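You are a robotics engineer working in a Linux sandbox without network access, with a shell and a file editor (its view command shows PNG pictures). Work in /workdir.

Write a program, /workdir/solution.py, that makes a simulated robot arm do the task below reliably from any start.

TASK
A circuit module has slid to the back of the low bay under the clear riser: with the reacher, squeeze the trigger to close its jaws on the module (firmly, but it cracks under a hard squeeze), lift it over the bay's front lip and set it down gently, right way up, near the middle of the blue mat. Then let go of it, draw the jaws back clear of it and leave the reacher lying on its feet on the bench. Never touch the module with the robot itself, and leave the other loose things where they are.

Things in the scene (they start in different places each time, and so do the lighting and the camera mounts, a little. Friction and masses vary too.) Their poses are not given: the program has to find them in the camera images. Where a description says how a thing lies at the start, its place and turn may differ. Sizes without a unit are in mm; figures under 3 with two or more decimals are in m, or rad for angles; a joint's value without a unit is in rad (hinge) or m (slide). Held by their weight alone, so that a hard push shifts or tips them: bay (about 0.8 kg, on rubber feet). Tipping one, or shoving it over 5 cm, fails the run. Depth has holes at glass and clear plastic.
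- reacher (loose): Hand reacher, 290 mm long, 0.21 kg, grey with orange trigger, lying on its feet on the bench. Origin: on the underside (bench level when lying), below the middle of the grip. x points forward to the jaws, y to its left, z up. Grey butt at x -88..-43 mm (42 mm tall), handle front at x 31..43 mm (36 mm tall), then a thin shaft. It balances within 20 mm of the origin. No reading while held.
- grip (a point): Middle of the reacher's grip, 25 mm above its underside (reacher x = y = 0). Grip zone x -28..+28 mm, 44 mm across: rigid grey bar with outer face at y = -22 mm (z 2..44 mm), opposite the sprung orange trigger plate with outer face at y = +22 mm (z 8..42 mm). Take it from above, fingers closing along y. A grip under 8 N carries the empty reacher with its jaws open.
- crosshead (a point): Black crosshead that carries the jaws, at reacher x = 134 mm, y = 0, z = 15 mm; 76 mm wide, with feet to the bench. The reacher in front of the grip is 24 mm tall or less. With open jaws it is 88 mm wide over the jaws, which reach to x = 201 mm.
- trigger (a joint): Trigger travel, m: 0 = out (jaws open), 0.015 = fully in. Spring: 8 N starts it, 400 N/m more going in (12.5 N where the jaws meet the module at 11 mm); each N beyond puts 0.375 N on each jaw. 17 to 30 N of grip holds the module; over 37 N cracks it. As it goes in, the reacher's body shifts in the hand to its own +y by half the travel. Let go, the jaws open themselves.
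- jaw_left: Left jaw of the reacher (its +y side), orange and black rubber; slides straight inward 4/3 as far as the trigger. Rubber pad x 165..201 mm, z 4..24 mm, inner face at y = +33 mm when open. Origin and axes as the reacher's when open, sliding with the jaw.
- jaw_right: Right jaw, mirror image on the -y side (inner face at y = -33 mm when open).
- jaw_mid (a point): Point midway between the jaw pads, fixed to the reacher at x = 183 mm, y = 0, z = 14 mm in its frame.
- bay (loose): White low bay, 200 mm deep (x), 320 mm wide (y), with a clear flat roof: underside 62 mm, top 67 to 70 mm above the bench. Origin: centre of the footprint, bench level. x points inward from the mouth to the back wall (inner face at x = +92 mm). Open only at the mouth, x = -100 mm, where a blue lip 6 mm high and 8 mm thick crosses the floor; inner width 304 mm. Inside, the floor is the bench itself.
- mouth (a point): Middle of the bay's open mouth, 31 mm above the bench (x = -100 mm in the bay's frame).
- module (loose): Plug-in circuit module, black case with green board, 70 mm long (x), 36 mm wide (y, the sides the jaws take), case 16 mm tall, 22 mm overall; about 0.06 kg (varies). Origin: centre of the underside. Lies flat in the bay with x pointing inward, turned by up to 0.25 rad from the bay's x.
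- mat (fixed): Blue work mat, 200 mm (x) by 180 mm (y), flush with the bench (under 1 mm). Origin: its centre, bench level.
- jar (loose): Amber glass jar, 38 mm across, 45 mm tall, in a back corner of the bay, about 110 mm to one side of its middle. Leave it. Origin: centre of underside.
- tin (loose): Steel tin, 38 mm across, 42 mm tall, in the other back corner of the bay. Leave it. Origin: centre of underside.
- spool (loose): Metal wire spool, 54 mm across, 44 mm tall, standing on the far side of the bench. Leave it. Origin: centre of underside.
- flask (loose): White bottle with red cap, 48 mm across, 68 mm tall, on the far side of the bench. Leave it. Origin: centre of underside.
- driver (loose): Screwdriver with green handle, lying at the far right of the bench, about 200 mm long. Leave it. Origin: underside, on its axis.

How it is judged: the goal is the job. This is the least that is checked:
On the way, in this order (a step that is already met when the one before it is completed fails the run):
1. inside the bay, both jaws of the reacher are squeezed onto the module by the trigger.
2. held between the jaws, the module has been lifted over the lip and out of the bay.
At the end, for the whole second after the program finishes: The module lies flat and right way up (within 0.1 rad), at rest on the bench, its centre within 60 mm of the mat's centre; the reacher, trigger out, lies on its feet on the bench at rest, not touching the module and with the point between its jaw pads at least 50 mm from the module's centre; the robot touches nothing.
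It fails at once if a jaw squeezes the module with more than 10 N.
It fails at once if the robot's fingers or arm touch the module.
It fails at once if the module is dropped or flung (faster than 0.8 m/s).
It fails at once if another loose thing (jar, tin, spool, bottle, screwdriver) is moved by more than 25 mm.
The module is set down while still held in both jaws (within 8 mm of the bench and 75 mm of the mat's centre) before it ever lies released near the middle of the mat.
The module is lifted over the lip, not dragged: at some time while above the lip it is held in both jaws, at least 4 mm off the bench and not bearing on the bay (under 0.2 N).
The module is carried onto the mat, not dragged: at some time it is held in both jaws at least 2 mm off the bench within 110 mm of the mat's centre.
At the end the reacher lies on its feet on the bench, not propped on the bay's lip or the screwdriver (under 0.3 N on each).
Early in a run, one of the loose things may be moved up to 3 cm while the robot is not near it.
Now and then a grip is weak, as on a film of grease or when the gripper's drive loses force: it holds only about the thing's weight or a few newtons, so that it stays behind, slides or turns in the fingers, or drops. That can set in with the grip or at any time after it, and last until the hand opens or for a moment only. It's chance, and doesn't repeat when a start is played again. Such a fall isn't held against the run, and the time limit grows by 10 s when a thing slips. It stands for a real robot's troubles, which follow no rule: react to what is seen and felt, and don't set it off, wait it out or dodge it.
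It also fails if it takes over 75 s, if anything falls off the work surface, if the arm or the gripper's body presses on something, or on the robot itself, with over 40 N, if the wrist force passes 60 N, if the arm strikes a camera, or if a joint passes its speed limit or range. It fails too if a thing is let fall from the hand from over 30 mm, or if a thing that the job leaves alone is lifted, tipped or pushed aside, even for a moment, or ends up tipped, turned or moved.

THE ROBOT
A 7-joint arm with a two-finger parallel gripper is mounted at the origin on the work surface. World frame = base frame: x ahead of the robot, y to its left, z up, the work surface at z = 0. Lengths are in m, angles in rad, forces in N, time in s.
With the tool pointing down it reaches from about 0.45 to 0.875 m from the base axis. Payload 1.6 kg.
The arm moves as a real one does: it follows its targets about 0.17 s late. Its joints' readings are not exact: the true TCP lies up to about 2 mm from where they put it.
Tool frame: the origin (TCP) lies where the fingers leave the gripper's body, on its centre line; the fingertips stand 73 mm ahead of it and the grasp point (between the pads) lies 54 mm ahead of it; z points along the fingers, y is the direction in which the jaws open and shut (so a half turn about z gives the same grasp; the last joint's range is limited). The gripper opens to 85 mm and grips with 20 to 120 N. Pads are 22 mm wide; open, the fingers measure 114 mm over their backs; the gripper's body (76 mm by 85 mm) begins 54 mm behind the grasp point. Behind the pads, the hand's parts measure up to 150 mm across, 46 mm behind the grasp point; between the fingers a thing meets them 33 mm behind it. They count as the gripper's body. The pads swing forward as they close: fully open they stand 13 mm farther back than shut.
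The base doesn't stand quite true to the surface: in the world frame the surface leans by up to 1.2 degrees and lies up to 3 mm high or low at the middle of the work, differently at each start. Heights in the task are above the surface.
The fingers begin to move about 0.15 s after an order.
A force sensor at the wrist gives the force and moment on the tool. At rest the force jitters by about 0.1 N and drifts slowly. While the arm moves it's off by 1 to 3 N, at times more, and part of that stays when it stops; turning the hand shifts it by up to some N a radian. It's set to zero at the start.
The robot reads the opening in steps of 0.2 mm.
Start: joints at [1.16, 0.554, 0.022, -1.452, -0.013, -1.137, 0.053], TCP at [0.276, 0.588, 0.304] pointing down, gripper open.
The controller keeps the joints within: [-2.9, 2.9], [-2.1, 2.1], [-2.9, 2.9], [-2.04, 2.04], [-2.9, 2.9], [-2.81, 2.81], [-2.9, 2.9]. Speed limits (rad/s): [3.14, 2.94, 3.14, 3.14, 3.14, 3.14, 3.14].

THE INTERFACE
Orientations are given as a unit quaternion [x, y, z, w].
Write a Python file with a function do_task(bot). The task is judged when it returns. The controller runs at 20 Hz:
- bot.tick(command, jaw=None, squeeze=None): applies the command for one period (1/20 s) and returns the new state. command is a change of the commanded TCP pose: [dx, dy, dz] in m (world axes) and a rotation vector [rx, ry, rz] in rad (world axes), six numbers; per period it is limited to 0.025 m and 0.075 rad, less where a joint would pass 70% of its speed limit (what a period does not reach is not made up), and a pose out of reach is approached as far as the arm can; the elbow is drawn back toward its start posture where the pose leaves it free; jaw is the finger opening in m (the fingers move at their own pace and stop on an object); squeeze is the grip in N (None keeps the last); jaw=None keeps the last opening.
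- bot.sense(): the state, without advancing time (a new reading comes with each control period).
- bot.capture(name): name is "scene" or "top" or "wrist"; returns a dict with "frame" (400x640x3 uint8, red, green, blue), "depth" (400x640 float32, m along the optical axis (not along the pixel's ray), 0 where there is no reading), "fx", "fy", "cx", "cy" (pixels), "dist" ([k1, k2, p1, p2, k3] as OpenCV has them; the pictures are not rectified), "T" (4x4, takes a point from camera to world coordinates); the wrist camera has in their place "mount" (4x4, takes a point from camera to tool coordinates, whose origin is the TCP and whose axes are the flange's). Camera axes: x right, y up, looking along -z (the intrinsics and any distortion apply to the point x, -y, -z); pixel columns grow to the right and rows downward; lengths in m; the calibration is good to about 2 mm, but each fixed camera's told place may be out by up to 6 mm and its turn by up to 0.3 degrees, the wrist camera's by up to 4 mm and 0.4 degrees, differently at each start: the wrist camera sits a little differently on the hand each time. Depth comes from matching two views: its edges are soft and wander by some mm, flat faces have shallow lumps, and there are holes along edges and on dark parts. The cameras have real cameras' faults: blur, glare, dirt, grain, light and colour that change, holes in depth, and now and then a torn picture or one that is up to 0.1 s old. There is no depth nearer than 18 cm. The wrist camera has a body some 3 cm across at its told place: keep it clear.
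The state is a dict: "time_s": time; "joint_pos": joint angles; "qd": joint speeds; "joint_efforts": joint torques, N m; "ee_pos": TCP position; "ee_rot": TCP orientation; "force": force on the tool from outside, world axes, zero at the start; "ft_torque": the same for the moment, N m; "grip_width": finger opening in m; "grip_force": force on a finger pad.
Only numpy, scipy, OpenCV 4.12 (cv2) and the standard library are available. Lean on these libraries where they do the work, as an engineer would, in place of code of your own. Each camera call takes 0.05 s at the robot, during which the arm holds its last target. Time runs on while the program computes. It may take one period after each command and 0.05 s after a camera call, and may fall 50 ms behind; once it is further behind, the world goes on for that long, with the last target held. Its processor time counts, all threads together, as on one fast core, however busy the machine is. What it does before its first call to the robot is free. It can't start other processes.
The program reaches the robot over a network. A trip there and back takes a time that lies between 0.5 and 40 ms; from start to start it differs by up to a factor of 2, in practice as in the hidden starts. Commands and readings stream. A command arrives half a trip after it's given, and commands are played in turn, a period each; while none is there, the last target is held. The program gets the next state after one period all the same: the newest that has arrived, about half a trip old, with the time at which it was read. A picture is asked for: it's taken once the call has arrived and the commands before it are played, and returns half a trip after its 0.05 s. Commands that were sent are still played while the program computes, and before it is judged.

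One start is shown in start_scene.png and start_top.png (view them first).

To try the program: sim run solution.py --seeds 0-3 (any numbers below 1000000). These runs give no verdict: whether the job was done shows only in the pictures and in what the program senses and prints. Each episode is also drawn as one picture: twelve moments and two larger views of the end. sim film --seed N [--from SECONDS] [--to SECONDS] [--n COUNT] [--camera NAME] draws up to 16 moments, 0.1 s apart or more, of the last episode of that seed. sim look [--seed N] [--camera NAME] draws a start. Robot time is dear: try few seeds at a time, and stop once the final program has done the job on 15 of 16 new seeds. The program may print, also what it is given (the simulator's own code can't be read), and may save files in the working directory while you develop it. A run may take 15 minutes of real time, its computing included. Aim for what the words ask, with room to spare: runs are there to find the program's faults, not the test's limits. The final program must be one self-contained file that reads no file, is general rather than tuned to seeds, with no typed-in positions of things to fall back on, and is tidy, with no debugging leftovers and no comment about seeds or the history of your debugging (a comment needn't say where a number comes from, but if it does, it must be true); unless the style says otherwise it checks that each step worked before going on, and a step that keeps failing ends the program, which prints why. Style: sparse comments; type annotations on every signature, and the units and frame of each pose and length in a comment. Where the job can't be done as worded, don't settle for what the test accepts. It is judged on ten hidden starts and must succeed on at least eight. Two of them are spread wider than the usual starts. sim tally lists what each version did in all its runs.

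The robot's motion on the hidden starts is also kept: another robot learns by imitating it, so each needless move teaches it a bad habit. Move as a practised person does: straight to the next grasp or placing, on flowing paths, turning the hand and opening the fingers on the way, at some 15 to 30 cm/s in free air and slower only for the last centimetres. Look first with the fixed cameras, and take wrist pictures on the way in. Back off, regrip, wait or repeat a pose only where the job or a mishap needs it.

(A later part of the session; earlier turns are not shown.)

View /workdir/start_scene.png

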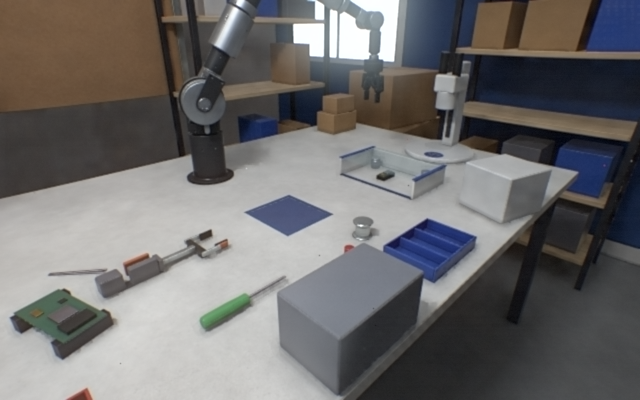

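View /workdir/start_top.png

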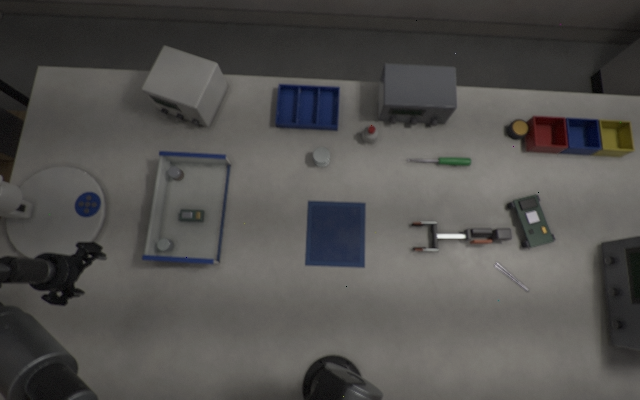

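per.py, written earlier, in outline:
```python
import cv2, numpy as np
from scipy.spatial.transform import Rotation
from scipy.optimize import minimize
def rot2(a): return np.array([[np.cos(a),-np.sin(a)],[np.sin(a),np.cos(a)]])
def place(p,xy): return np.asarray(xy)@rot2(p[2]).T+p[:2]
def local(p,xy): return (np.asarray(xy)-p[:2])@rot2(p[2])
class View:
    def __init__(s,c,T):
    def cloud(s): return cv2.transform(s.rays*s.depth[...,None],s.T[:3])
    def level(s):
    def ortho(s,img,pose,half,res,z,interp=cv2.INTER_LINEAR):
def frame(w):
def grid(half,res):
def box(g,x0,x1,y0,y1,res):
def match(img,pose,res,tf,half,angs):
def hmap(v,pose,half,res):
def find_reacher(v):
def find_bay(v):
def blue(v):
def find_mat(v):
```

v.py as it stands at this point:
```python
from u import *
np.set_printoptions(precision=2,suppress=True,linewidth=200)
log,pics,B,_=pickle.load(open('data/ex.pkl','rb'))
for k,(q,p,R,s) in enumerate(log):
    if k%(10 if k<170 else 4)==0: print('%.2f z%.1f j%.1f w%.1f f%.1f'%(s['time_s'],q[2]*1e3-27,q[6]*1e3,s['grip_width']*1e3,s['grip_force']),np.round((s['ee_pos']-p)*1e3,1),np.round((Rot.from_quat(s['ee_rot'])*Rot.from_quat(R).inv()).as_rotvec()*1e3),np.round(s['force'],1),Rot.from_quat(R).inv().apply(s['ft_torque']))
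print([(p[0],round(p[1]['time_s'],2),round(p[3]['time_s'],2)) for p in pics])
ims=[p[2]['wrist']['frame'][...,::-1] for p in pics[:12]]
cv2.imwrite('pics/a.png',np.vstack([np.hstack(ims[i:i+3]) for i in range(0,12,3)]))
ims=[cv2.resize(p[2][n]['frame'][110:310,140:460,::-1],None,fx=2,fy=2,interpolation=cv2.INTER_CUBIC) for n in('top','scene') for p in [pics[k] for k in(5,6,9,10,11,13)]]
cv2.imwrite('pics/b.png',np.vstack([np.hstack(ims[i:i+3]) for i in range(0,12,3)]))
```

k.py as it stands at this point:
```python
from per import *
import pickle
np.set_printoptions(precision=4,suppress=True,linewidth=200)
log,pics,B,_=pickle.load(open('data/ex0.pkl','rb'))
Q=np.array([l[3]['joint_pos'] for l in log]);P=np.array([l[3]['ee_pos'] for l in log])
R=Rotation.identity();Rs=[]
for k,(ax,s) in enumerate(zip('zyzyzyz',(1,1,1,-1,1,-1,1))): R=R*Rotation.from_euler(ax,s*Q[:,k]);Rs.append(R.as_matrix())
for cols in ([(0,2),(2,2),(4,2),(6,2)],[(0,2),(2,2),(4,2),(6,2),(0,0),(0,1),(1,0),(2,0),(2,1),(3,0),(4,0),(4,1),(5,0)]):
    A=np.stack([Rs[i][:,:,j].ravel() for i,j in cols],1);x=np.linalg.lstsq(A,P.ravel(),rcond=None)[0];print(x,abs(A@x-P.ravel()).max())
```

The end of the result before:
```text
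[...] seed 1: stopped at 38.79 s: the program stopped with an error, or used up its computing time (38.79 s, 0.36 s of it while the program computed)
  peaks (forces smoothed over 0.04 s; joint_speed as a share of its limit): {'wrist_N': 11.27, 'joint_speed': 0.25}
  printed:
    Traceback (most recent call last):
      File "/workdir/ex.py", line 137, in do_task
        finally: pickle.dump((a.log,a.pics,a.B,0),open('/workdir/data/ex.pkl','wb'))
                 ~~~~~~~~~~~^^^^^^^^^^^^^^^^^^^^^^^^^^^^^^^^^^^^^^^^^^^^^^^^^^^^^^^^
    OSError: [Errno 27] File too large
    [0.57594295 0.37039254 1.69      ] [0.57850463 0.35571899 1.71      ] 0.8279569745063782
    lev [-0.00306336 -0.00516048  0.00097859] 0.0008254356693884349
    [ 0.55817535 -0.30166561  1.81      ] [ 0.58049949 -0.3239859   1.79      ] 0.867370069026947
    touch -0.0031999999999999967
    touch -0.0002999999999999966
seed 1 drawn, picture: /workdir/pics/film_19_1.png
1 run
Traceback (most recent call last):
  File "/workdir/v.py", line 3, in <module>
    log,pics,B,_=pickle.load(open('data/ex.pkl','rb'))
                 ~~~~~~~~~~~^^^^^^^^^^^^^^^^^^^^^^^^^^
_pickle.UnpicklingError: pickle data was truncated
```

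```bash
cd /workdir; ls -la data/ex.pkl; cat > sal.py <<'E'
import pickle
u=pickle._Unpickler(open('data/ex.pkl','rb'))
try: u.load()
except Exception as e: print(repr(e))
st=u.metastack+[u.stack]
log=[x for s in st for x in s if isinstance(x,list) and len(x)>300][0]
pics=[x for s in st for x in s if isinstance(x,tuple) and len(x)==4 and isinstance(x[0],str)]
print(len(log),[p[0] for p in pics])
B=pickle.load(open('data/ex0.pkl','rb'))[2]
pickle.dump((log,pics,B,0),open('data/ex1.pkl','wb'))
E
python3 sal.py; sed -i 's/ex.pkl/ex1.pkl/; s/^ims=\[p\[2\]/pics=pics+[pics[-1]]*9\nims=[p[2]/; s/(5,6,9,10,11,13)/(5,6,7,9,10,11)/' v.py; python3 v.py
```

View /workdir/pics/film_19_1.png

```text
-rw-r--r-- 1 agent agent 67108864 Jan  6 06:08 data/ex.pkl
EOFError()
693 ['bay', 'hi', 'hover', 'down', 'grip', 'lift', 'pre', 'in', 'sq', 'up', 'out', 'mat']
0.38 z218.2 j85.0 w85.4 f0.0 [-0.5  0.4  0. ] [-0. -0. -1.] [-0.1 -0.  -0.1] [-0.    0.01 -0.  ]
0.88 z214.9 j85.0 w85.0 f0.0 [-29.3  21.5   2.8] [ -0.  -2. -52.] [-0.5  0.4 -0. ] [0.02 0.01 0.  ]
1.38 z208.5 j85.0 w85.0 f0.0 [-43.   31.5   5.2] [  1.  -3. -80.] [1.2 1.5 0.7] [-0.01  0.01 -0.  ]
1.88 z202.4 j85.0 w85.0 f0.0 [-35.   25.    4.1] [  2.  -3. -67.] [1.3 1.8 1.2] [-0.02 -0.    0.01]
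2.38 z200.0 j85.0 w85.0 f0.0 [-5.4  3.   1.2] [  1.  -1. -14.] [1.6 1.5 0.3] [-0.04 -0.02  0.  ]
3.19 z200.0 j85.0 w85.0 f0.0 [0.6 5.4 0.5] [ 1. -0. -1.] [ 1.1  1.7 -0.3] [-0.01 -0.    0.01]
3.69 z200.0 j85.0 w85.0 f0.0 [ 3.9 41.   0.6] [ 0.  0. -8.] [ 0.6  1.6 -0.8] [-0.03  0.01  0.01]
4.19 z200.0 j85.0 w85.0 f0.0 [ 6.2 58.9  1.3] [  0.  -1. -13.] [ 0.7  1.3 -0.2] [-0.01  0.01  0.02]
4.69 z200.0 j85.0 w85.0 f0.0 [ 6.  57.5  1.5] [  0.  -1. -14.] [ 2.3  0.5 -1. ] [-0.02 -0.    0.03]
5.19 z200.0 j85.0 w85.0 f0.0 [ 2.8 36.3  1.7] [ -0.  -3. -10.] [1.5 1.4 0.9] [-0.02 -0.01  0.03]
5.69 z200.0 j85.0 w85.0 f0.0 [-0.3  1.6  0.7] [ 0. -0. -3.] [ 1.1  1.6 -0.3] [-0.01 -0.02  0.02]
6.58 z191.9 j85.0 w85.0 f0.0 [-3.5 10.2  7.7] [1. 1. 1.] [0.6 2.6 0.4] [-0.01  0.01  0.03]
7.08 z145.4 j85.0 w85.0 f0.0 [-9.6 28.7 20.4] [1. 1. 3.] [1.2 2.3 1. ] [-0.02  0.01  0.01]
7.58 z98.9 j85.0 w85.0 f0.0 [-7.3 21.5 15.3] [1. 1. 2.] [ 0.9  1.6 -0.1] [-0.02 -0.01  0.01]
8.07 z90.8 j85.0 w85.0 f0.0 [-0.2  0.6  0.9] [1. 0. 0.] [1.2 1.9 0.2] [-0.03  0.01  0.01]
8.83 z72.3 j82.9 w84.3 f0.0 [ 1.1 -0.4 14.5] [-0. -2.  0.] [1.4 1.6 0.5] [-0.03  0.02  0.02]
9.33 z19.3 j77.1 w78.9 f0.0 [ 0.4 -0.1 19.9] [ 1.  1. -0.] [1.2 1.7 0.2] [-0.01  0.    0.01]
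9.93 z0.8 j75.0 w75.1 f0.0 [ 0.1 -0.1  0.9] [1. 0. 0.] [ 1.2  2.  -0.1] [-0.01 -0.01  0.  ]
10.39 z0.8 j73.9 w75.1 f0.0 [ 0.1 -0.1  0.7] [ 0. -0.  0.] [ 1.1  1.8 -0.2] [-0.01 -0.01  0.01]
10.59 z0.8 j57.9 w72.5 f0.0 [ 0.1 -0.1  0.7] [ 1. -0. -0.] [ 1.2  1.7 -0.2] [-0.02 -0.    0.02]
10.79 z0.8 j50.0 w56.7 f0.0 [ 0.  -0.   0.4] [1. 0. 0.] [ 1.3  1.6 -0. ] [-0.01 -0.    0.02]
10.99 z0.8 j49.4 w49.9 f0.2 [0.2 0.  0.3] [ 1. -0.  0.] [1.9 2.  0.1] [-0.1   0.03  0.02]
11.19 z0.8 j48.3 w49.3 f0.3 [ 0.2 -0.   0.3] [ 1. -0.  0.] [1.8 1.9 0.6] [-0.11 -0.01  0.01]
11.39 z0.8 j46.8 w48.0 f0.3 [ 0.1 -0.   0.2] [1. 0. 0.] [2.1 1.6 0.4] [-0.12 -0.02  0.01]
11.59 z0.8 j45.2 w46.6 f0.3 [ 0.  -0.   0.1] [1. 0. 0.] [1.8 1.4 0.5] [-0.14 -0.02  0.  ]
11.79 z0.8 j43.7 w44.9 f0.3 [-0.1  0.  -0. ] [1. 1. 0.] [1.9 1.5 0.4] [-0.13 -0.03  0.01]
11.99 z0.8 j42.6 w43.6 f8.3 [-0.1  0.   0.2] [1. 1. 0.] [ 2.1  1.4 -0.2] [-0.07  0.06  0.  ]
12.19 z0.8 j42.0 w42.7 f8.7 [0.  0.  0.3] [ 1.  0. -0.] [ 1.7  1.9 -0. ] [-0.08  0.09  0.04]
12.39 z0.8 j42.0 w42.1 f8.9 [ 0.  -0.   0.4] [ 1.  0. -0.] [ 2.   1.6 -0.2] [-0.09  0.1   0.02]
12.59 z0.8 j42.0 w42.1 f8.8 [-0.1 -0.   0.4] [ 1.  0. -0.] [ 1.7  2.  -0.3] [-0.06  0.08  0.02]
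13.05 z3.8 j42.0 w42.1 f8.6 [-0.1 -0.  -2.5] [ 1.  0. -0.] [ 1.1  1.6 -1.7] [-0.02  0.07  0.02]
13.25 z13.3 j42.0 w42.1 f8.6 [-0.6  0.2 -8.8] [ 1.  1. -0.] [ 1.7  2.3 -2.2] [-0.03  0.04  0.03]
13.45 z22.9 j42.0 w42.1 f8.6 [-0.6  0.2 -8.6] [ 1.  1. -0.] [ 1.1  1.3 -2. ] [-0.01  0.03  0.03]
13.65 z25.8 j42.0 w42.1 f8.6 [ 0.  -0.  -2.3] [ 0. -1. -0.] [ 1.7  1.8 -2.2] [-0.03  0.02  0.01]
13.85 z25.8 j42.0 w42.1 f8.6 [ 0.1 -0.   0.3] [ 1. -0.  0.] [ 1.4  2.1 -2.6] [-0.    0.01  0.01]
14.05 z25.8 j42.0 w42.1 f8.6 [-0.   0.   0.2] [ 1.  0. -0.] [ 1.4  2.1 -2.6] [-0.02  0.02  0.04]
14.51 z25.8 j42.0 w42.1 f8.6 [-0.7 -5.5  0.5] [1. 0. 1.] [ 1.3  2.2 -2.7] [-0.02  0.    0.01]
14.71 z25.6 j42.0 w42.1 f8.6 [ -2.6 -21.7   0.9] [ 0. -0.  4.] [ 1.3  1.6 -2.1] [-0.01 -0.    0.  ]
14.91 z25.3 j42.0 w42.1 f8.6 [ -4.2 -33.4   0.8] [1. 0. 7.] [ 1.3  1.1 -1.6] [-0.01 -0.01  0.02]
15.11 z24.9 j42.0 w42.1 f8.6 [ -5.  -41.7   1. ] [ 1. -0. 10.] [ 1.   0.6 -2. ] [-0.01  0.01  0.02]
15.31 z24.4 j42.0 w42.1 f8.6 [ -5.5 -46.8   1.2] [ 1. -0. 12.] [ 0.8  1.9 -3.2] [-0.01  0.    0.02]
15.51 z24.0 j42.0 w42.1 f8.6 [ -5.7 -47.9   1.2] [ 1. -0. 13.] [ 1.6  2.4 -2. ] [-0.    0.02  0.02]
15.71 z23.6 j42.0 w42.1 f8.6 [ -5.3 -45.    1.3] [ 1. -0. 13.] [ 0.5  1.6 -2.9] [-0.03  0.04  0.02]
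15.91 z23.2 j42.0 w42.1 f8.6 [ -4.9 -38.2   1.5] [ 1. -1. 12.] [ 1.5  1.8 -2.4] [-0.03  0.04  0.01]
16.11 z23.0 j42.0 w42.1 f8.6 [ -3.8 -27.4   1.9] [ 1. -3. 10.] [ 0.3  0.9 -2.8] [-0.02  0.05  0.01]
16.31 z22.8 j42.0 w42.1 f8.6 [ -1.9 -13.3   1.3] [ 1. -1.  6.] [ 1.5  2.6 -2.2] [-0.01  0.08  0.01]
16.51 z22.8 j42.0 w42.1 f8.6 [-0.4 -2.1  0.6] [ 1. -0.  0.] [ 0.9  1.6 -2.5] [-0.02  0.07  0.01]
16.71 z22.8 j42.0 w42.1 f8.6 [-0.2 -1.3  0.5] [ 0.  0. -2.] [ 1.1  1.5 -2.2] [-0.01  0.02  0.02]
17.17 z22.8 j42.0 w42.1 f8.6 [ 0.7 -3.8  0.3] [1. 0. 0.] [ 1.   1.3 -2.2] [-0.01  0.02  0.02]
17.37 z22.8 j42.0 w42.1 f8.6 [  2.5 -17.2   0. ] [ 0.  1. -3.] [ 1.4  0.5 -2.9] [-0.02 -0.03  0.01]
17.57 z22.8 j42.0 w42.1 f8.6 [  3.5 -24.7   0.2] [ 0.  1. -1.] [ 1.   1.5 -2.3] [-0.01  0.    0.01]
17.77 z22.8 j42.0 w42.1 f8.6 [  4.2 -28.2   0.4] [0. 0. 2.] [ 0.6  1.4 -2.1] [-0.02  0.02  0.01]
17.97 z22.8 j42.0 w42.1 f8.6 [  4.  -28.    0.2] [1. 0. 2.] [ 1.8  1.8 -2.3] [-0.03  0.02  0.02]
18.17 z22.8 j42.0 w42.1 f8.6 [  3.3 -24.3   0.7] [ 1. -1.  1.] [ 0.8  1.7 -1.9] [-0.01  0.04  0.02]
18.37 z22.8 j42.0 w42.1 f8.6 [  2.5 -16.7   0.9] [ 1. -1.  0.] [ 1.6  1.5 -2.3] [-0.02  0.05  0.03]
18.57 z22.8 j42.0 w42.1 f8.6 [ 0.7 -5.1  0.5] [ 1. -0. -1.] [ 0.7  1.5 -1.9] [-0.01  0.05  0.02]
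18.77 z22.8 j42.0 w42.1 f8.6 [ 0.1 -0.7  0.4] [ 1.  0. -1.] [ 1.5  1.7 -2.1] [-0.    0.02  0.03]
19.23 z22.5 j42.0 w42.1 f8.6 [-0.   0.6  0.6] [1. 0. 1.] [ 1.3  1.1 -2.3] [-0.01  0.03  0.03]
19.43 z16.8 j42.0 w42.1 f8.6 [0.3 0.6 6.1] [ 1. -0.  1.] [ 1.4  1.2 -1.9] [0.01 0.03 0.02]
19.62 z11.2 j42.0 w42.1 f8.6 [0.4 0.2 6.3] [ 1. -1.  0.] [ 0.9  1.4 -2. ] [-0.01  0.03  0.  ]
19.82 z9.9 j42.0 w42.1 f8.6 [-0.1 -0.1  1.8] [ 0.  1. -0.] [ 1.4  1.3 -2.3] [-0.01  0.02  0.01]
20.02 z8.7 j42.0 w42.1 f8.6 [ 0.1 -0.   1.8] [ 1. -0.  0.] [ 1.1  1.6 -2.3] [-0.01  0.03  0.01]
20.23 z7.5 j42.0 w42.1 f8.6 [ 0.1 -0.   1.7] [ 1. -0. -0.] [ 1.2  1.8 -1.9] [-0.    0.02  0.01]
20.43 z6.3 j42.0 w42.1 f8.6 [ 0.1 -0.   1.6] [ 1. -0. -0.] [ 1.5  1.8 -2.5] [-0.02  0.04  0.02]
20.62 z5.1 j42.0 w42.1 f8.6 [ 0.1 -0.   1.6] [ 1. -0. -0.] [ 1.2  1.1 -2.3] [-0.02  0.03  0.02]
20.82 z3.9 j42.0 w42.1 f8.6 [ 0.1 -0.1  1.6] [ 1. -0.  0.] [ 1.1  1.4 -1.8] [-0.02  0.02  0.01]
21.02 z2.7 j42.0 w42.1 f8.6 [ 0.1 -0.1  1.6] [ 1. -0.  0.] [ 1.3  1.4 -2.1] [-0.01  0.03  0.02]
21.23 z1.5 j42.0 w42.1 f8.6 [ 0.1 -0.1  1.6] [ 1. -0.  0.] [ 1.2  1.3 -2.4] [-0.    0.03  0.02]
21.43 z0.3 j42.0 w42.1 f8.6 [ 0.1 -0.   1.6] [1. 0. 0.] [ 1.3  1.5 -1.9] [-0.01  0.03  0.02]
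21.62 z-0.9 j42.0 w42.1 f8.6 [ 0.  -0.   1.6] [ 1.  0. -0.] [ 1.2  1.4 -2.1] [-0.01  0.02  0.01]
21.82 z-2.1 j42.0 w42.1 f8.6 [ 0.1 -0.1  1.6] [ 1.  0. -0.] [ 1.3  1.7 -1.7] [-0.01  0.04  0.01]
22.02 z-2.3 j41.6 w42.1 f7.8 [ 0.  -0.1  1.5] [1. 0. 0.] [-0.6  1.7  6.9] [0.44 0.18 0.01]
22.23 z-2.0 j40.1 w41.6 f8.3 [-0.3 -0.1  1.2] [ 1. -1.  0.] [ 0.5  2.  10.3] [0.37 0.23 0.03]
22.43 z-1.5 j37.7 w39.9 f9.2 [-0.4 -0.1  1. ] [ 1. -2.  0.] [0.9 1.8 8.4] [0.28 0.18 0.02]
22.62 z-0.9 j35.0 w37.5 f10.7 [-0.3 -0.1  0.7] [ 1. -3. -0.] [1.6 1.8 6.1] [0.03 0.16 0.02]
22.82 z-0.3 j32.3 w34.8 f12.7 [-0.3 -0.2  0.5] [ 1. -3.  0.] [3. 2. 5.] [-0.2   0.18  0.02]
23.02 z0.2 j29.9 w32.2 f18.0 [-0.4 -0.2  0.3] [ 1. -2. -0.] [2.5 2.  6.6] [-0.09  0.21  0.04]
23.23 z0.5 j28.4 w31.8 f23.5 [-0.7 -0.2  0. ] [ 1.  0. -0.] [1.9 1.9 3.8] [-0.    0.2   0.01]
23.43 z0.6 j28.0 w31.8 f23.6 [-0.7 -0.2 -0. ] [ 0.  2. -0.] [0.7 1.8 2.5] [0.19 0.19 0.04]
23.62 z0.6 j28.0 w31.8 f23.8 [-0.5 -0.2 -0. ] [0. 2. 0.] [0.7 1.5 0.4] [ 0.14  0.16 -0.01]
23.82 z0.6 j28.0 w31.8 f23.9 [-0.4 -0.1  0. ] [0. 1. 0.] [ 1.2  1.6 -0.8] [ 0.11  0.16 -0.04]
24.28 z2.7 j28.0 w31.6 f23.9 [-0.2 -0.1 -1.9] [0. 1. 0.] [ 0.9  1.9 -1.1] [ 0.08  0.16 -0.01]
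24.48 z9.7 j28.0 w31.6 f24.0 [-0.2 -0.2 -6.9] [ 0.  1. -0.] [ 1.6  1.7 -3.1] [-0.03 -0.08  0.02]
24.68 z17.7 j28.0 w31.6 f24.0 [-0.  -0.1 -7.2] [ 1. -0. -0.] [ 1.4  1.9 -2.8] [-0.03 -0.08  0.02]
24.88 z22.6 j28.0 w31.6 f24.0 [ 0.1  0.  -4.1] [ 1. -1.  0.] [ 1.3  1.4 -2.7] [-0.02 -0.09  0.03]
25.08 z22.8 j28.0 w31.6 f24.0 [ 0.2 -0.1 -0. ] [ 1. -1. -0.] [ 1.7  1.8 -2.5] [-0.01 -0.09  0.03]
25.28 z22.8 j28.0 w31.6 f24.0 [-0.  -0.   0.3] [1. 0. 0.] [ 1.6  1.7 -2.8] [-0.02 -0.09  0.01]
25.74 z22.8 j28.0 w31.6 f24.0 [0.  0.5 0.5] [ 1. -0. -0.] [ 1.4  1.6 -2.8] [-0.03 -0.09  0.01]
25.94 z22.8 j28.0 w31.6 f24.0 [-1.1 10.2  0.7] [ 1. -0.  0.] [ 1.3  2.  -2.6] [-0.02 -0.06  0.01]
26.14 z22.8 j28.0 w31.6 f24.0 [-2.5 20.5  0.8] [1. 0. 1.] [ 1.1  1.3 -3.2] [-0.01 -0.05  0.01]
26.34 z22.8 j28.0 w31.6 f24.0 [-3.5 26.5  0.7] [ 1.  0. -0.] [ 1.5  2.2 -3.1] [-0.03 -0.07  0.02]
26.54 z22.8 j28.0 w31.6 f24.0 [-3.8 28.7  0.7] [ 1. -0. -1.] [ 0.6  1.5 -3.2] [-0.03 -0.08  0.03]
26.74 z22.8 j28.0 w31.6 f24.0 [-3.5 26.9  0.7] [ 1. -0. -1.] [ 0.8  1.2 -2.2] [-0.03 -0.1   0.01]
26.94 z22.8 j28.0 w31.6 f24.0 [-3.3 20.9  0.9] [ 1. -1. -1.] [ 0.6  2.  -2.3] [ 0.   -0.11  0.03]
27.14 z22.8 j28.0 w31.6 f24.0 [-1.4 10.8  1.1] [ 1. -1. -1.] [ 1.3  1.1 -2.7] [-0.03 -0.12  0.01]
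27.34 z22.8 j28.0 w31.6 f24.0 [-0.2  1.4  0.5] [ 1. -0. -1.] [ 1.4  1.4 -2.8] [-0.02 -0.13  0.01]
27.54 z22.8 j28.0 w31.6 f24.0 [0.  0.6 0.5] [ 1. -0.  1.] [ 1.4  1.8 -2.8] [-0.02 -0.09  0.01]
28.00 z22.8 j28.0 w31.6 f24.0 [3.6 5.7 0.4] [1. 0. 2.] [ 1.1  1.7 -2.6] [-0.03 -0.07  0.02]
28.20 z22.8 j28.0 w31.6 f24.0 [12.6 19.3 -1. ] [1. 2. 2.] [ 1.5  2.6 -3.1] [-0.07 -0.04  0.01]
28.40 z22.8 j28.0 w31.6 f24.1 [19.4 28.7 -0.1] [1. 1. 1.] [ 1.5  1.6 -2.9] [-0.05 -0.06  0.03]
28.60 z22.8 j28.0 w31.6 f24.0 [23.2 33.6  0.4] [ 1. -0. -0.] [ 1.4  0.9 -2.5] [-0.04 -0.07  0.03]
28.80 z22.8 j28.0 w31.6 f24.0 [23.4 33.7  0.5] [ 0. -0. -1.] [ 1.5  2.5 -2.3] [-0.02 -0.08  0.01]
29.00 z22.8 j28.0 w31.6 f24.0 [20.1 28.9  0.7] [ 0. -0. -1.] [ 2.  2. -2.] [-0.01 -0.09  0.02]
29.20 z22.8 j28.0 w31.6 f24.0 [13.4 19.   0.8] [ 0. -0. -2.] [ 0.5  1.3 -2.9] [ 0.   -0.12  0.03]
29.40 z22.8 j28.0 w31.6 f24.0 [4.  5.3 0.6] [ 0. -0. -2.] [ 0.8  1.8 -3. ] [ 0.01 -0.13  0.02]
29.60 z22.8 j28.0 w31.6 f24.0 [0.6 0.6 0.5] [ 1. -0. -0.] [ 1.5  1.6 -2.5] [-0.03 -0.1   0.01]
30.06 z22.5 j28.0 w31.6 f24.0 [-0.2 -0.5  0.9] [ 1. -0. -1.] [ 1.3  1.6 -2.5] [-0.03 -0.08  0.  ]
30.26 z17.8 j28.0 w31.6 f24.0 [ 0.1 -0.2  5.2] [ 0. -1. -0.] [ 1.   1.6 -2.5] [-0.02 -0.07  0.01]
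30.46 z13.1 j28.0 w31.6 f24.0 [ 0.5 -0.1  5.1] [ 0. -1.  0.] [ 1.6  1.6 -2.9] [-0.04 -0.08  0.02]
30.66 z11.9 j28.0 w31.6 f24.0 [ 0.1 -0.   1.8] [1. 0. 0.] [ 1.2  1.6 -2.8] [-0.02 -0.1   0.01]
30.86 z10.7 j28.0 w31.6 f24.0 [ 0.2 -0.1  1.7] [ 1. -0.  0.] [ 1.3  1.6 -2.5] [-0.03 -0.09  0.02]
31.06 z9.5 j28.0 w31.6 f24.0 [ 0.1 -0.1  1.7] [ 1. -0. -0.] [ 1.2  1.5 -2.6] [-0.02 -0.09  0.02]
31.26 z8.3 j28.0 w31.6 f24.0 [ 0.  -0.   1.6] [ 1.  0. -0.] [ 1.2  1.6 -2.5] [-0.04 -0.08  0.02]
31.46 z7.1 j28.0 w31.6 f24.0 [-0.1  0.   1.5] [1. 0. 0.] [ 1.2  1.6 -2.3] [-0.02 -0.09  0.01]
31.66 z5.9 j28.0 w31.6 f24.0 [-0.1 -0.   1.6] [1. 0. 0.] [ 1.2  1.3 -2.7] [-0.02 -0.09  0.01]
31.86 z4.7 j28.0 w31.6 f24.0 [-0.1  0.   1.5] [1. 0. 0.] [ 0.7  1.4 -2.5] [-0.02 -0.09  0.03]
32.06 z3.5 j28.0 w31.6 f24.0 [-0.1  0.   1.5] [ 1.  0. -0.] [ 1.2  1.5 -2.6] [-0.02 -0.09  0.02]
32.26 z2.3 j28.0 w31.6 f24.0 [-0.2  0.   1.5] [1. 0. 0.] [ 0.9  1.5 -2.7] [-0.03 -0.08  0.02]
32.46 z1.1 j28.0 w31.6 f24.1 [-0.2 -0.   1.5] [ 1.  0. -0.] [ 0.9  1.8 -2.4] [-0.02 -0.08  0.02]
32.66 z0.6 j28.4 w31.6 f25.7 [0.1 0.  1.5] [ 1.  1. -0.] [-0.9  3.2  9.3] [ 0.47  0.49 -0.01]
32.86 z0.7 j31.0 w31.6 f25.8 [1.  0.1 1.3] [1. 0. 0.] [-1.   3.4 10. ] [0.47 0.55 0.  ]
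33.06 z1.0 j35.0 w32.0 f22.1 [2.5 0.1 0.9] [ 1. -1.  0.] [0.  3.2 6.6] [0.22 0.55 0.03]
33.26 z1.3 j39.0 w35.7 f11.1 [2.7 0.  0.2] [ 0. -1.  0.] [0.6 2.1 4.7] [0.12 0.2  0.02]
33.46 z1.5 j41.6 w39.6 f9.4 [ 1.2  0.3 -0.4] [1. 1. 1.] [ 1.1  1.7 -2.1] [-0.02  0.06  0.02]
33.66 z1.5 j42.0 w41.8 f8.7 [0.3 0.2 0.1] [1. 0. 0.] [ 1.2  1.7 -2. ] [-0.03  0.01  0.01]
33.86 z1.5 j42.0 w42.0 f8.7 [ 0.  -0.   0.4] [1. 0. 0.] [ 1.1  1.7 -2.1] [-0.01  0.04  0.  ]
34.32 z2.5 j42.0 w42.0 f8.7 [-0.2 -0.3 -0.5] [ 1.  0. -1.] [ 1.2  1.4 -2.1] [-0.03  0.03  0.02]
34.52 z6.6 j42.0 w42.0 f8.7 [-0.2 -0.  -3.5] [ 1. -0. -0.] [ 1.5  1.5 -1.9] [-0.02  0.05  0.01]
34.72 z7.5 j42.0 w42.0 f8.7 [-0.7  2.5 -0.6] [ 1.  0. -0.] [ 1.1  1.4 -2.1] [-0.02  0.03  0.01]
34.92 z7.5 j42.0 w42.0 f8.7 [-1.5 15.7  1.3] [ 1. -1.  2.] [ 1.2  1.8 -1.8] [-0.03  0.06  0.02]
35.12 z7.5 j42.0 w42.0 f8.7 [-2.8 22.5  1.4] [-0. -1. -0.] [ 1.4  1.2 -1.6] [-0.02  0.05  0.02]
35.32 z7.5 j42.0 w42.0 f8.7 [-3.2 22.7  0.6] [ 1. -0. -1.] [ 2.1  1.1 -2.5] [-0.01  0.03  0.02]
35.52 z7.5 j42.0 w42.0 f8.7 [-2.3 15.2  0.4] [ 1.  0. -2.] [ 1.8  0.8 -1.6] [-0.02 -0.    0.01]
35.72 z6.9 j42.0 w42.0 f8.7 [-0.7  3.   0.9] [ 1.  0. -1.] [ 1.1  1.2 -1.5] [-0.01 -0.01  0.01]
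35.92 z3.6 j42.0 w42.0 f8.7 [-0.1  0.5  3.5] [1. 1. 0.] [ 1.   1.6 -1.6] [-0.01  0.02  0.02]
36.12 z1.5 j42.0 w42.0 f8.7 [0.2 0.4 2.6] [1. 1. 1.] [ 0.7  1.4 -2. ] [-0.01  0.02  0.01]
36.32 z1.5 j42.0 w42.0 f8.7 [0.2 0.  0.6] [1. 0. 1.] [ 1.   1.5 -2.1] [-0.02  0.04  0.01]
36.52 z1.5 j44.1 w42.0 f8.7 [ 0.3 -0.1  0.6] [0. 0. 1.] [ 1.1  1.6 -2.1] [-0.    0.02  0.02]
36.72 z1.5 j56.0 w45.4 f0.0 [0.4 0.  0.6] [ 1. -0.  1.] [1.1 1.4 0.2] [-0.02  0.01  0.01]
36.92 z1.5 j67.9 w57.4 f0.0 [0.4 0.1 0.5] [ 1. -1.  1.] [0.8 1.4 0.3] [-0.02 -0.   -0.  ]
37.12 z1.5 j70.0 w68.8 f0.0 [ 0.2 -0.1  0.6] [ 1. -1.  0.] [0.9 1.5 0.1] [-0.03  0.    0.02]
37.32 z4.0 j70.0 w69.9 f0.0 [-0.  -0.3 -2. ] [ 1. -0. -0.] [1.  1.7 0.2] [-0.01  0.    0.02]
37.52 z20.8 j70.0 w69.9 f0.0 [ -1.4  -0.1 -16.4] [ 2.  3. -1.] [ 1.4  1.6 -0.2] [-0.01  0.    0.01]
37.72 z46.2 j70.0 w69.9 f0.0 [ -0.8  -0.2 -23.5] [ 2.  1. -1.] [ 1.7  2.2 -0.4] [-0.03 -0.01  0.02]
37.92 z71.5 j70.0 w69.9 f0.0 [ -0.1   0.1 -23. ] [ 1. -1. -1.] [1.2 1.5 0.2] [-0.01  0.01  0.01]
38.12 z88.3 j70.0 w69.9 f0.0 [  0.1  -0.1 -15.3] [ 0. -1. -0.] [0.2 1.8 0.7] [-0.02  0.01  0.01]
38.32 z90.8 j70.0 w69.9 f0.0 [ 0.3 -0.1 -2.6] [ 0. -1. -0.] [0.8 1.2 0.6] [ 0.   -0.    0.02]
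38.52 z90.8 j70.0 w69.9 f0.0 [-0.1  0.  -0.2] [ 1.  1. -0.] [1.5 1.3 0.1] [-0.02  0.    0.01]
[('bay', 2.73, 2.98), ('hi', 5.94, 6.19), ('hover', 8.22, 8.48), ('down', 10.08, 10.34), ('grip', 12.64, 12.9), ('lift', 14.1, 14.36), ('pre', 16.76, 17.02), ('in', 18.92, 19.18), ('sq', 23.88, 24.13), ('up', 25.43, 25.69), ('out', 27.59, 27.85), ('mat', 29.75, 30.01)]
```

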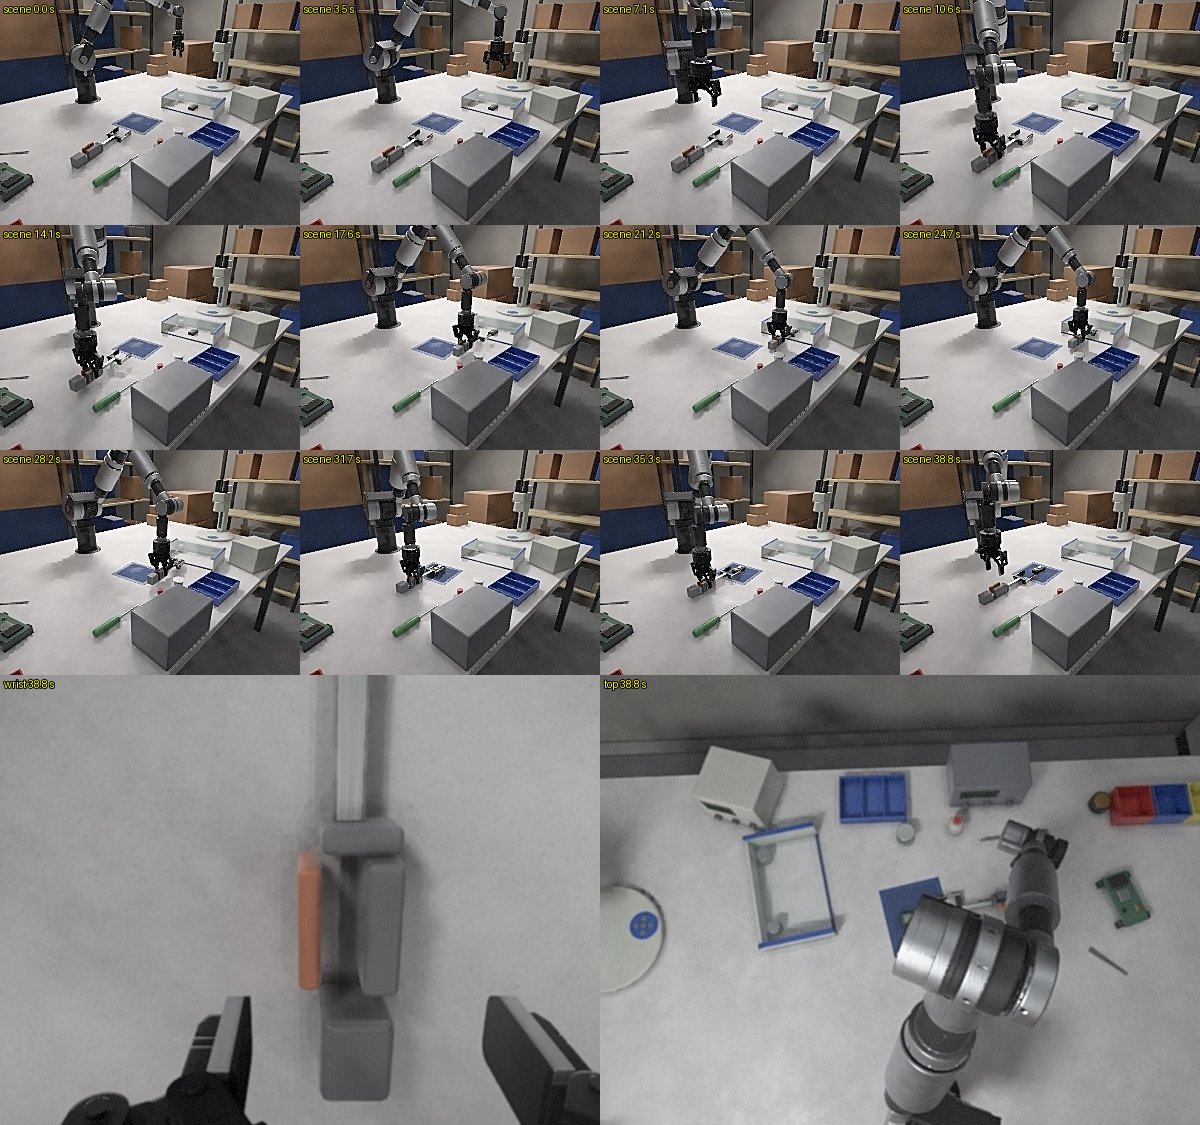

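View /workdir/pics/a.png

View /workdir/pics/b.png

```bash
cd /workdir; rm data/ex.pkl; cat > k.py <<'E'
from per import *
from scipy.optimize import least_squares
np.set_printoptions(precision=3,suppress=True,linewidth=200)
def fk(q):
    R=np.eye(3);Rs=[]
    for k,(ax,s) in enumerate(zip('zyzyzyz',(1,1,1,-1,1,-1,1))): R=R@Rotation.from_euler(ax,s*q[k]).as_matrix();Rs.append(R)
    return Rs[0]@[0,.0827,.281]+Rs[2]@[0,-.0644,.5116]+Rs[4]@[0,-.0459,.4172]+Rs[6]@[0,0,.2359],Rs[6]
for z in(.08,.1,.12,.2,.3):
  for q4 in(-2.04,-2.0):
    f=lambda x:fk([0,x[0],0,q4,0,-(np.pi-x[0]+q4),0])[0]
    x=least_squares(lambda x:f(x)[2]-z,[.5]).x;print(z,q4,x,np.hypot(*f(x)[:2]))
E
python3 k.py
```

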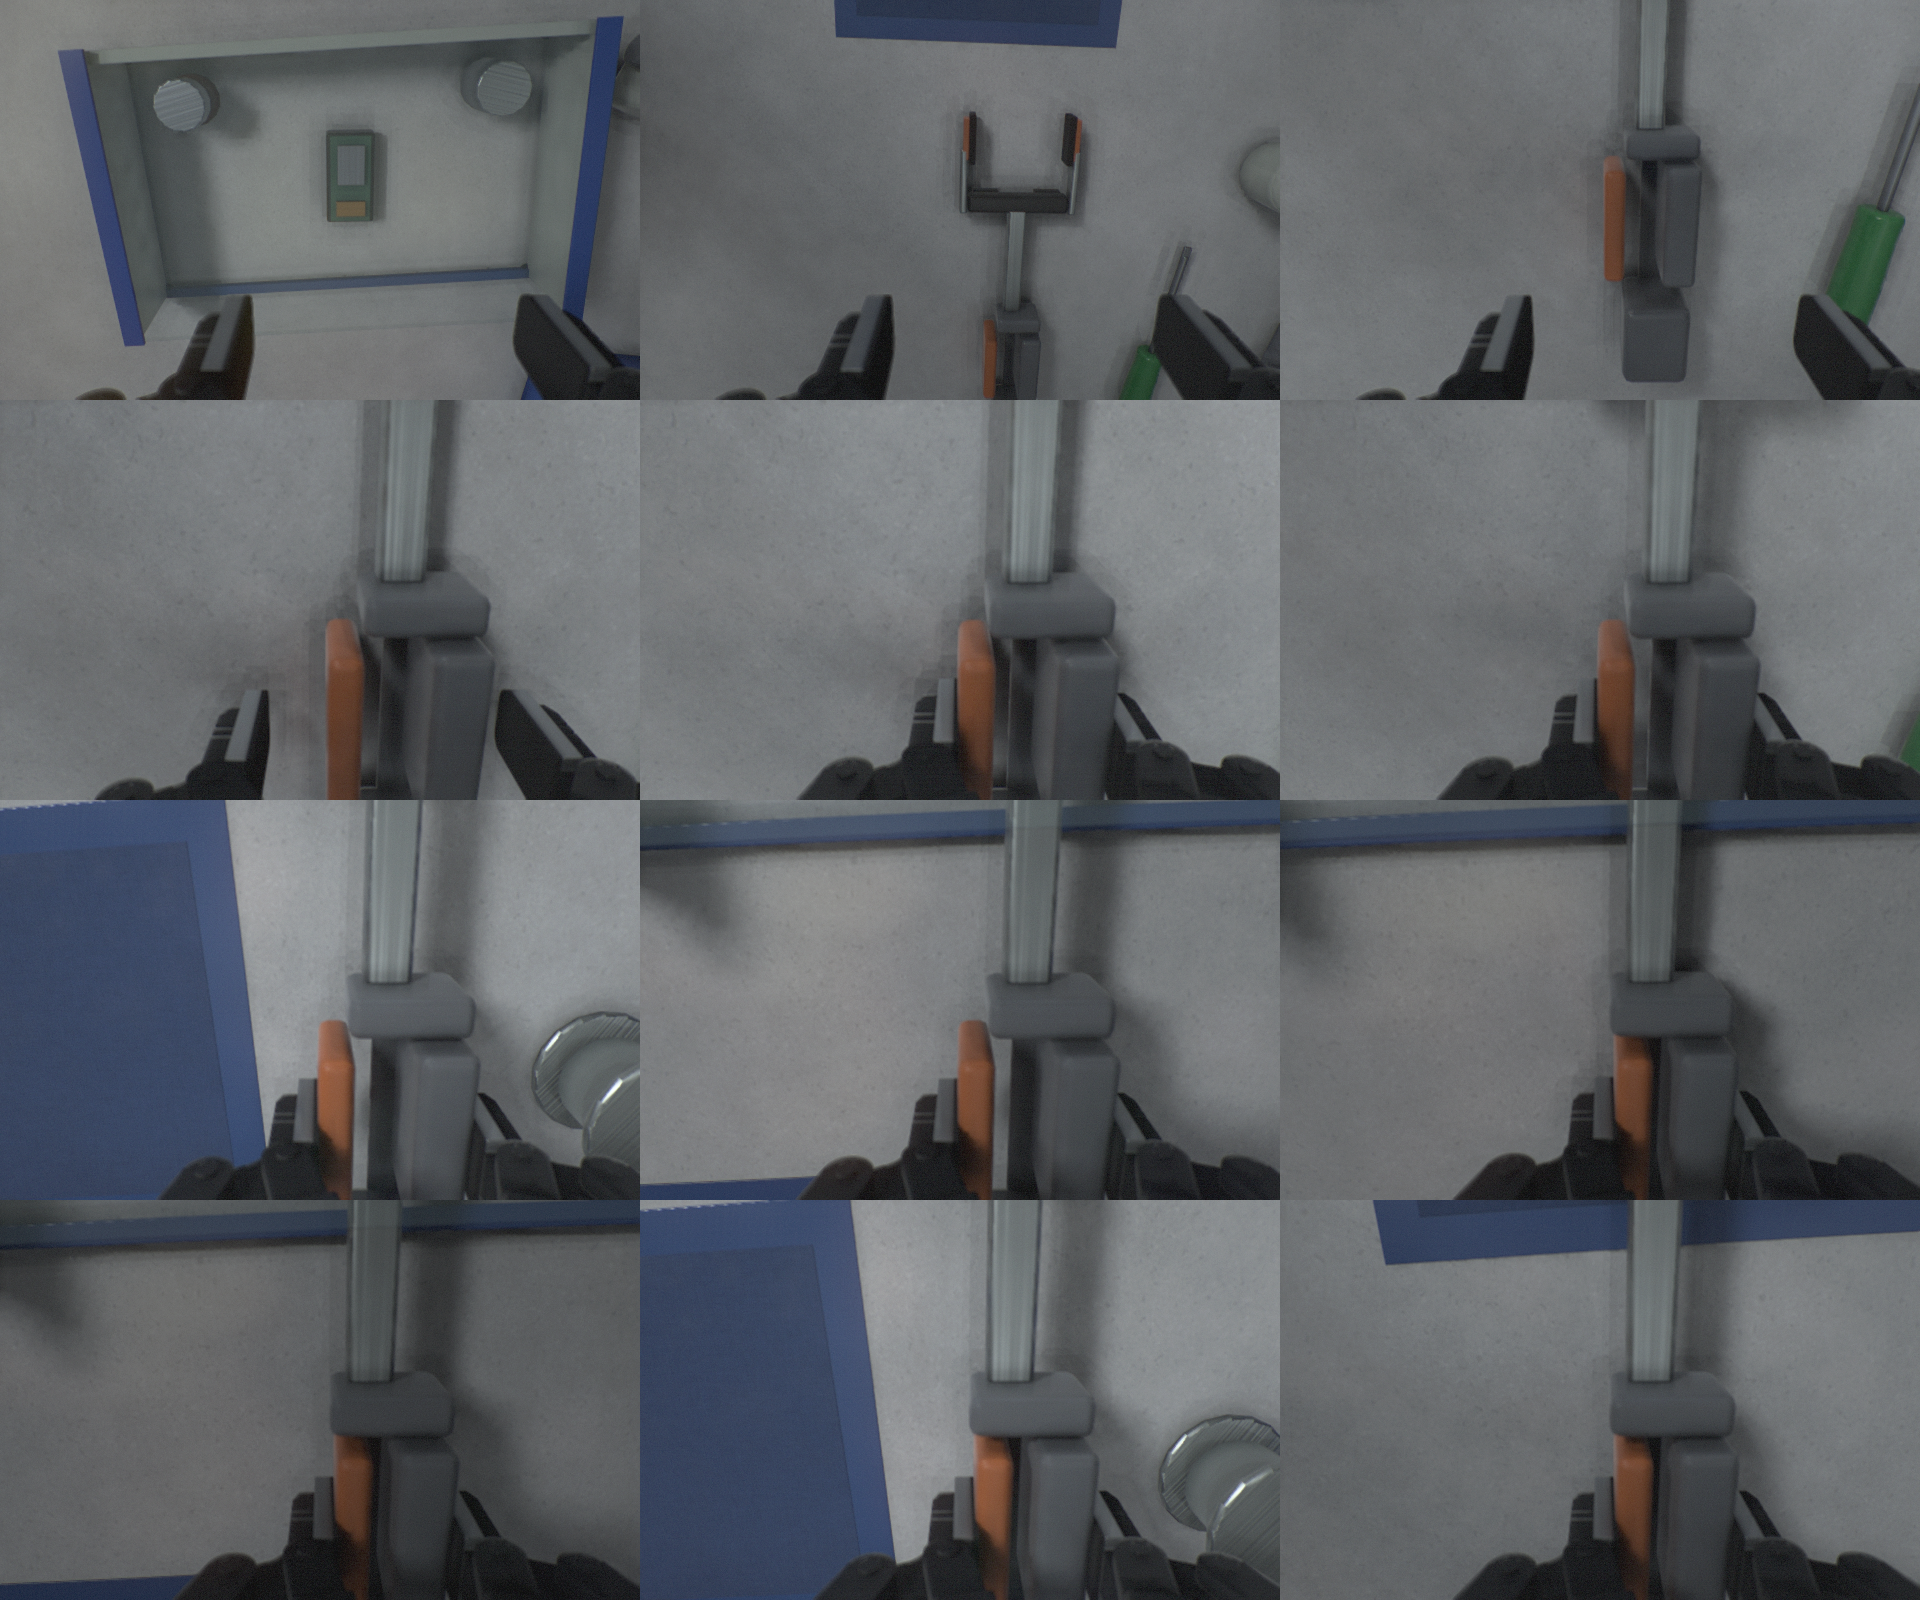

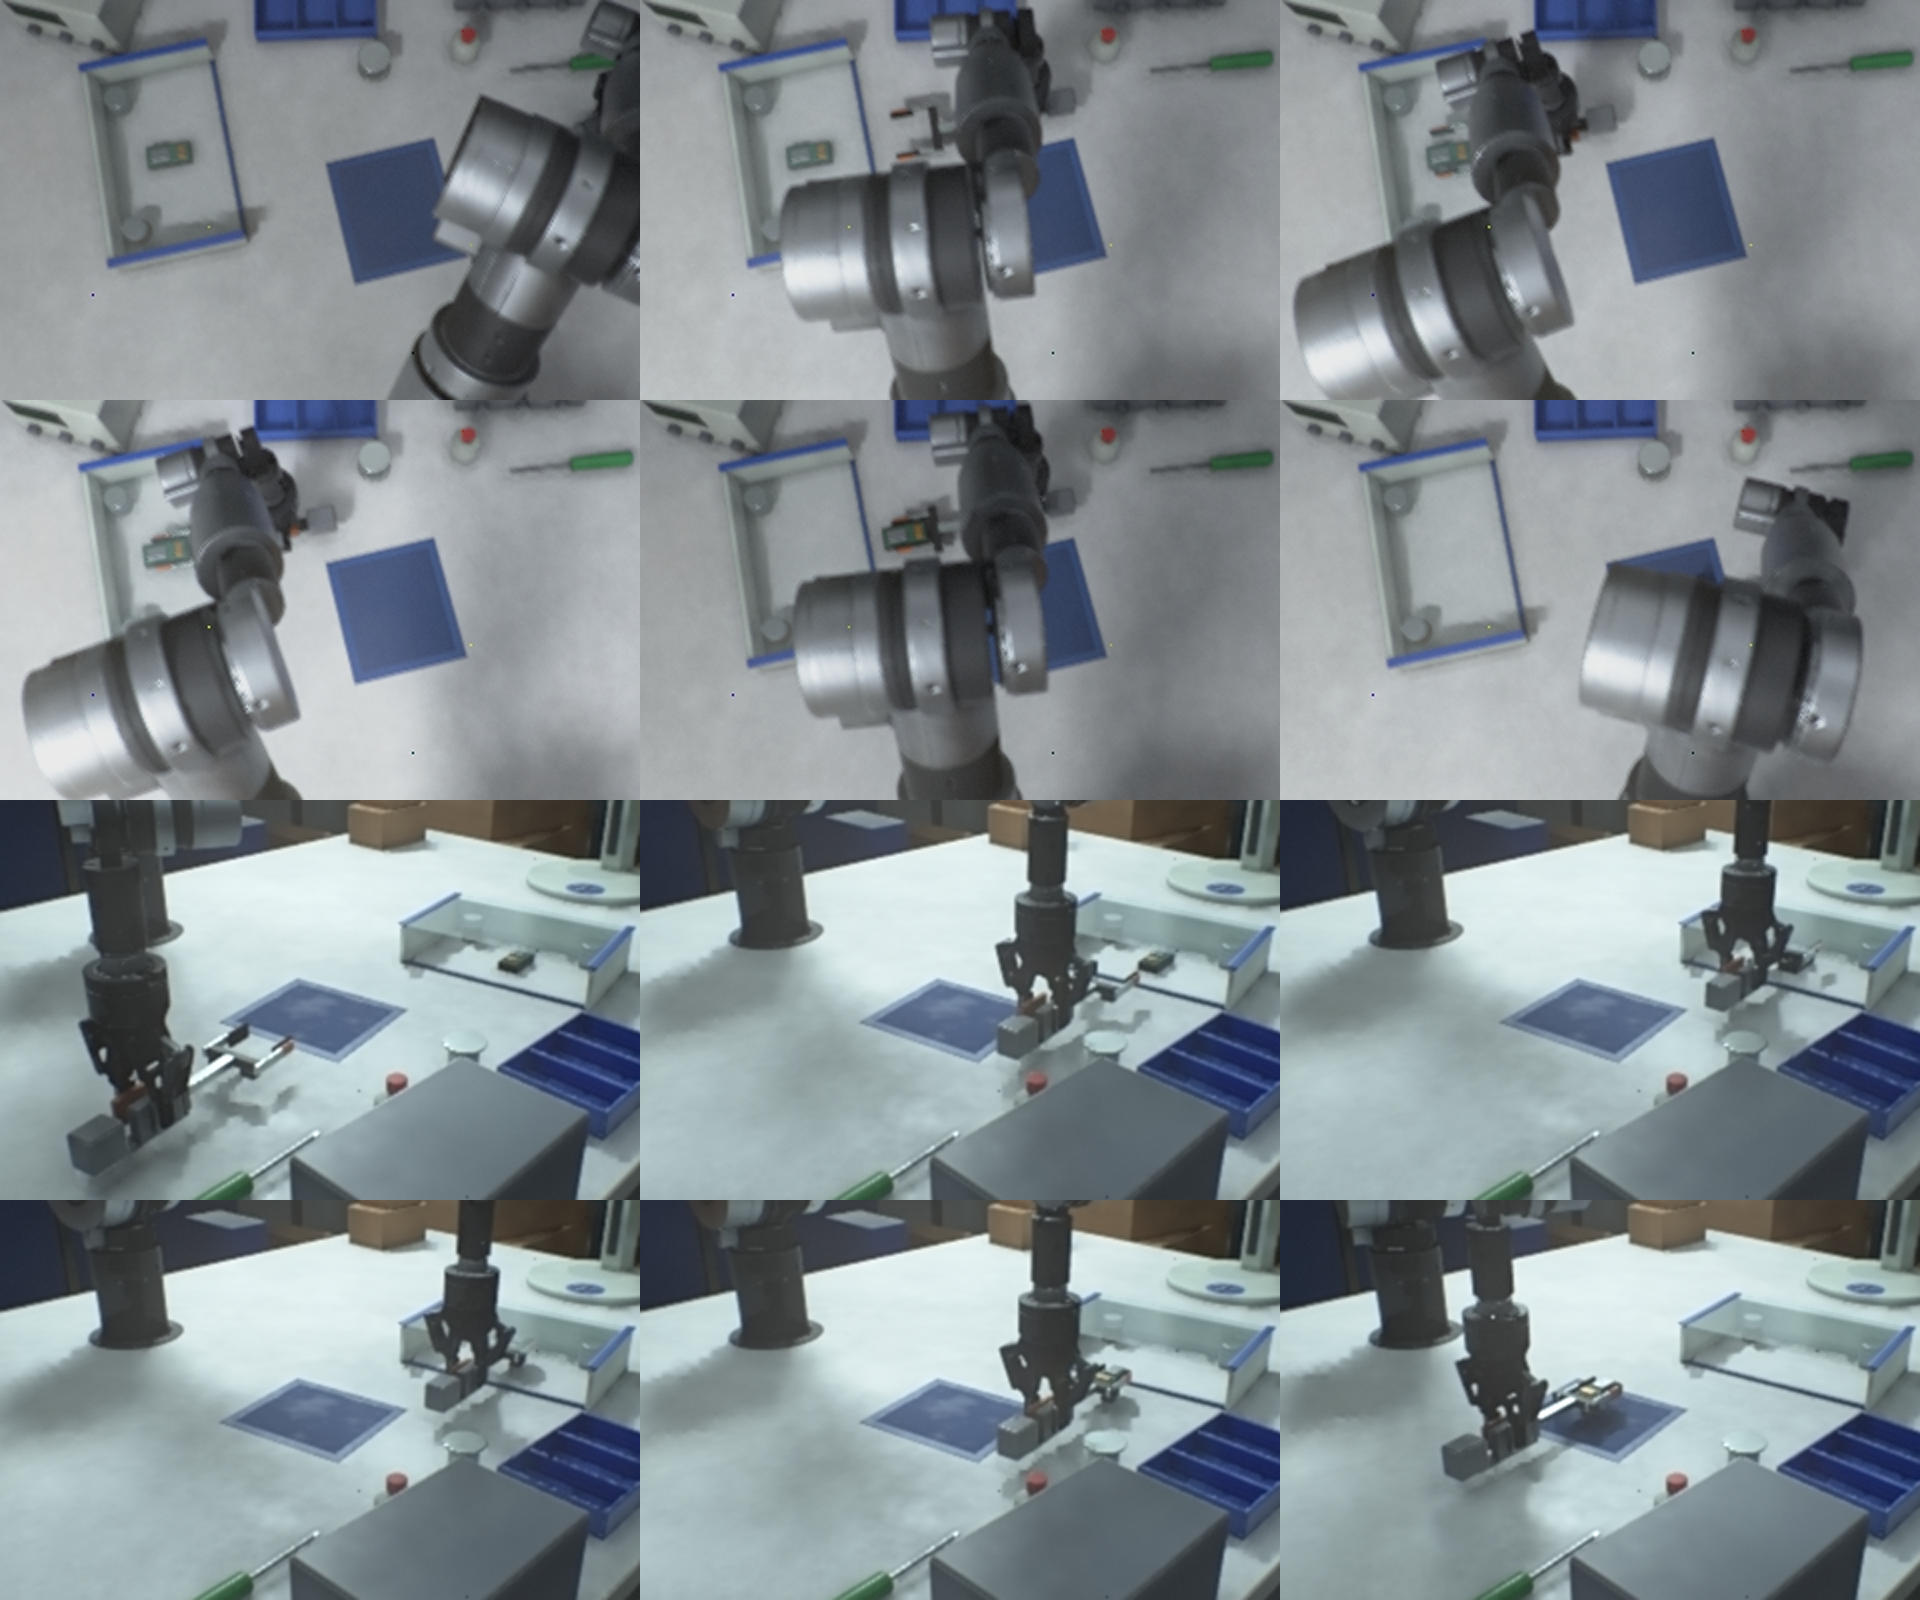

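```text
0.08 -2.04 [0.644] 0.49224955459035524
0.08 -2.0 [0.659] 0.5076315474000007
0.1 -2.04 [0.603] 0.49042188368220585
0.1 -2.0 [0.62] 0.5058594547062646
0.12 -2.04 [0.562] 0.48776800306035
0.12 -2.0 [0.58] 0.5032869860259215
0.2 -2.04 [0.395] 0.4685441537298333
0.2 -2.0 [0.418] 0.48467905660933985
0.3 -2.04 [0.171] 0.42255606081396924
0.3 -2.0 [0.202] 0.44037914136604406
```

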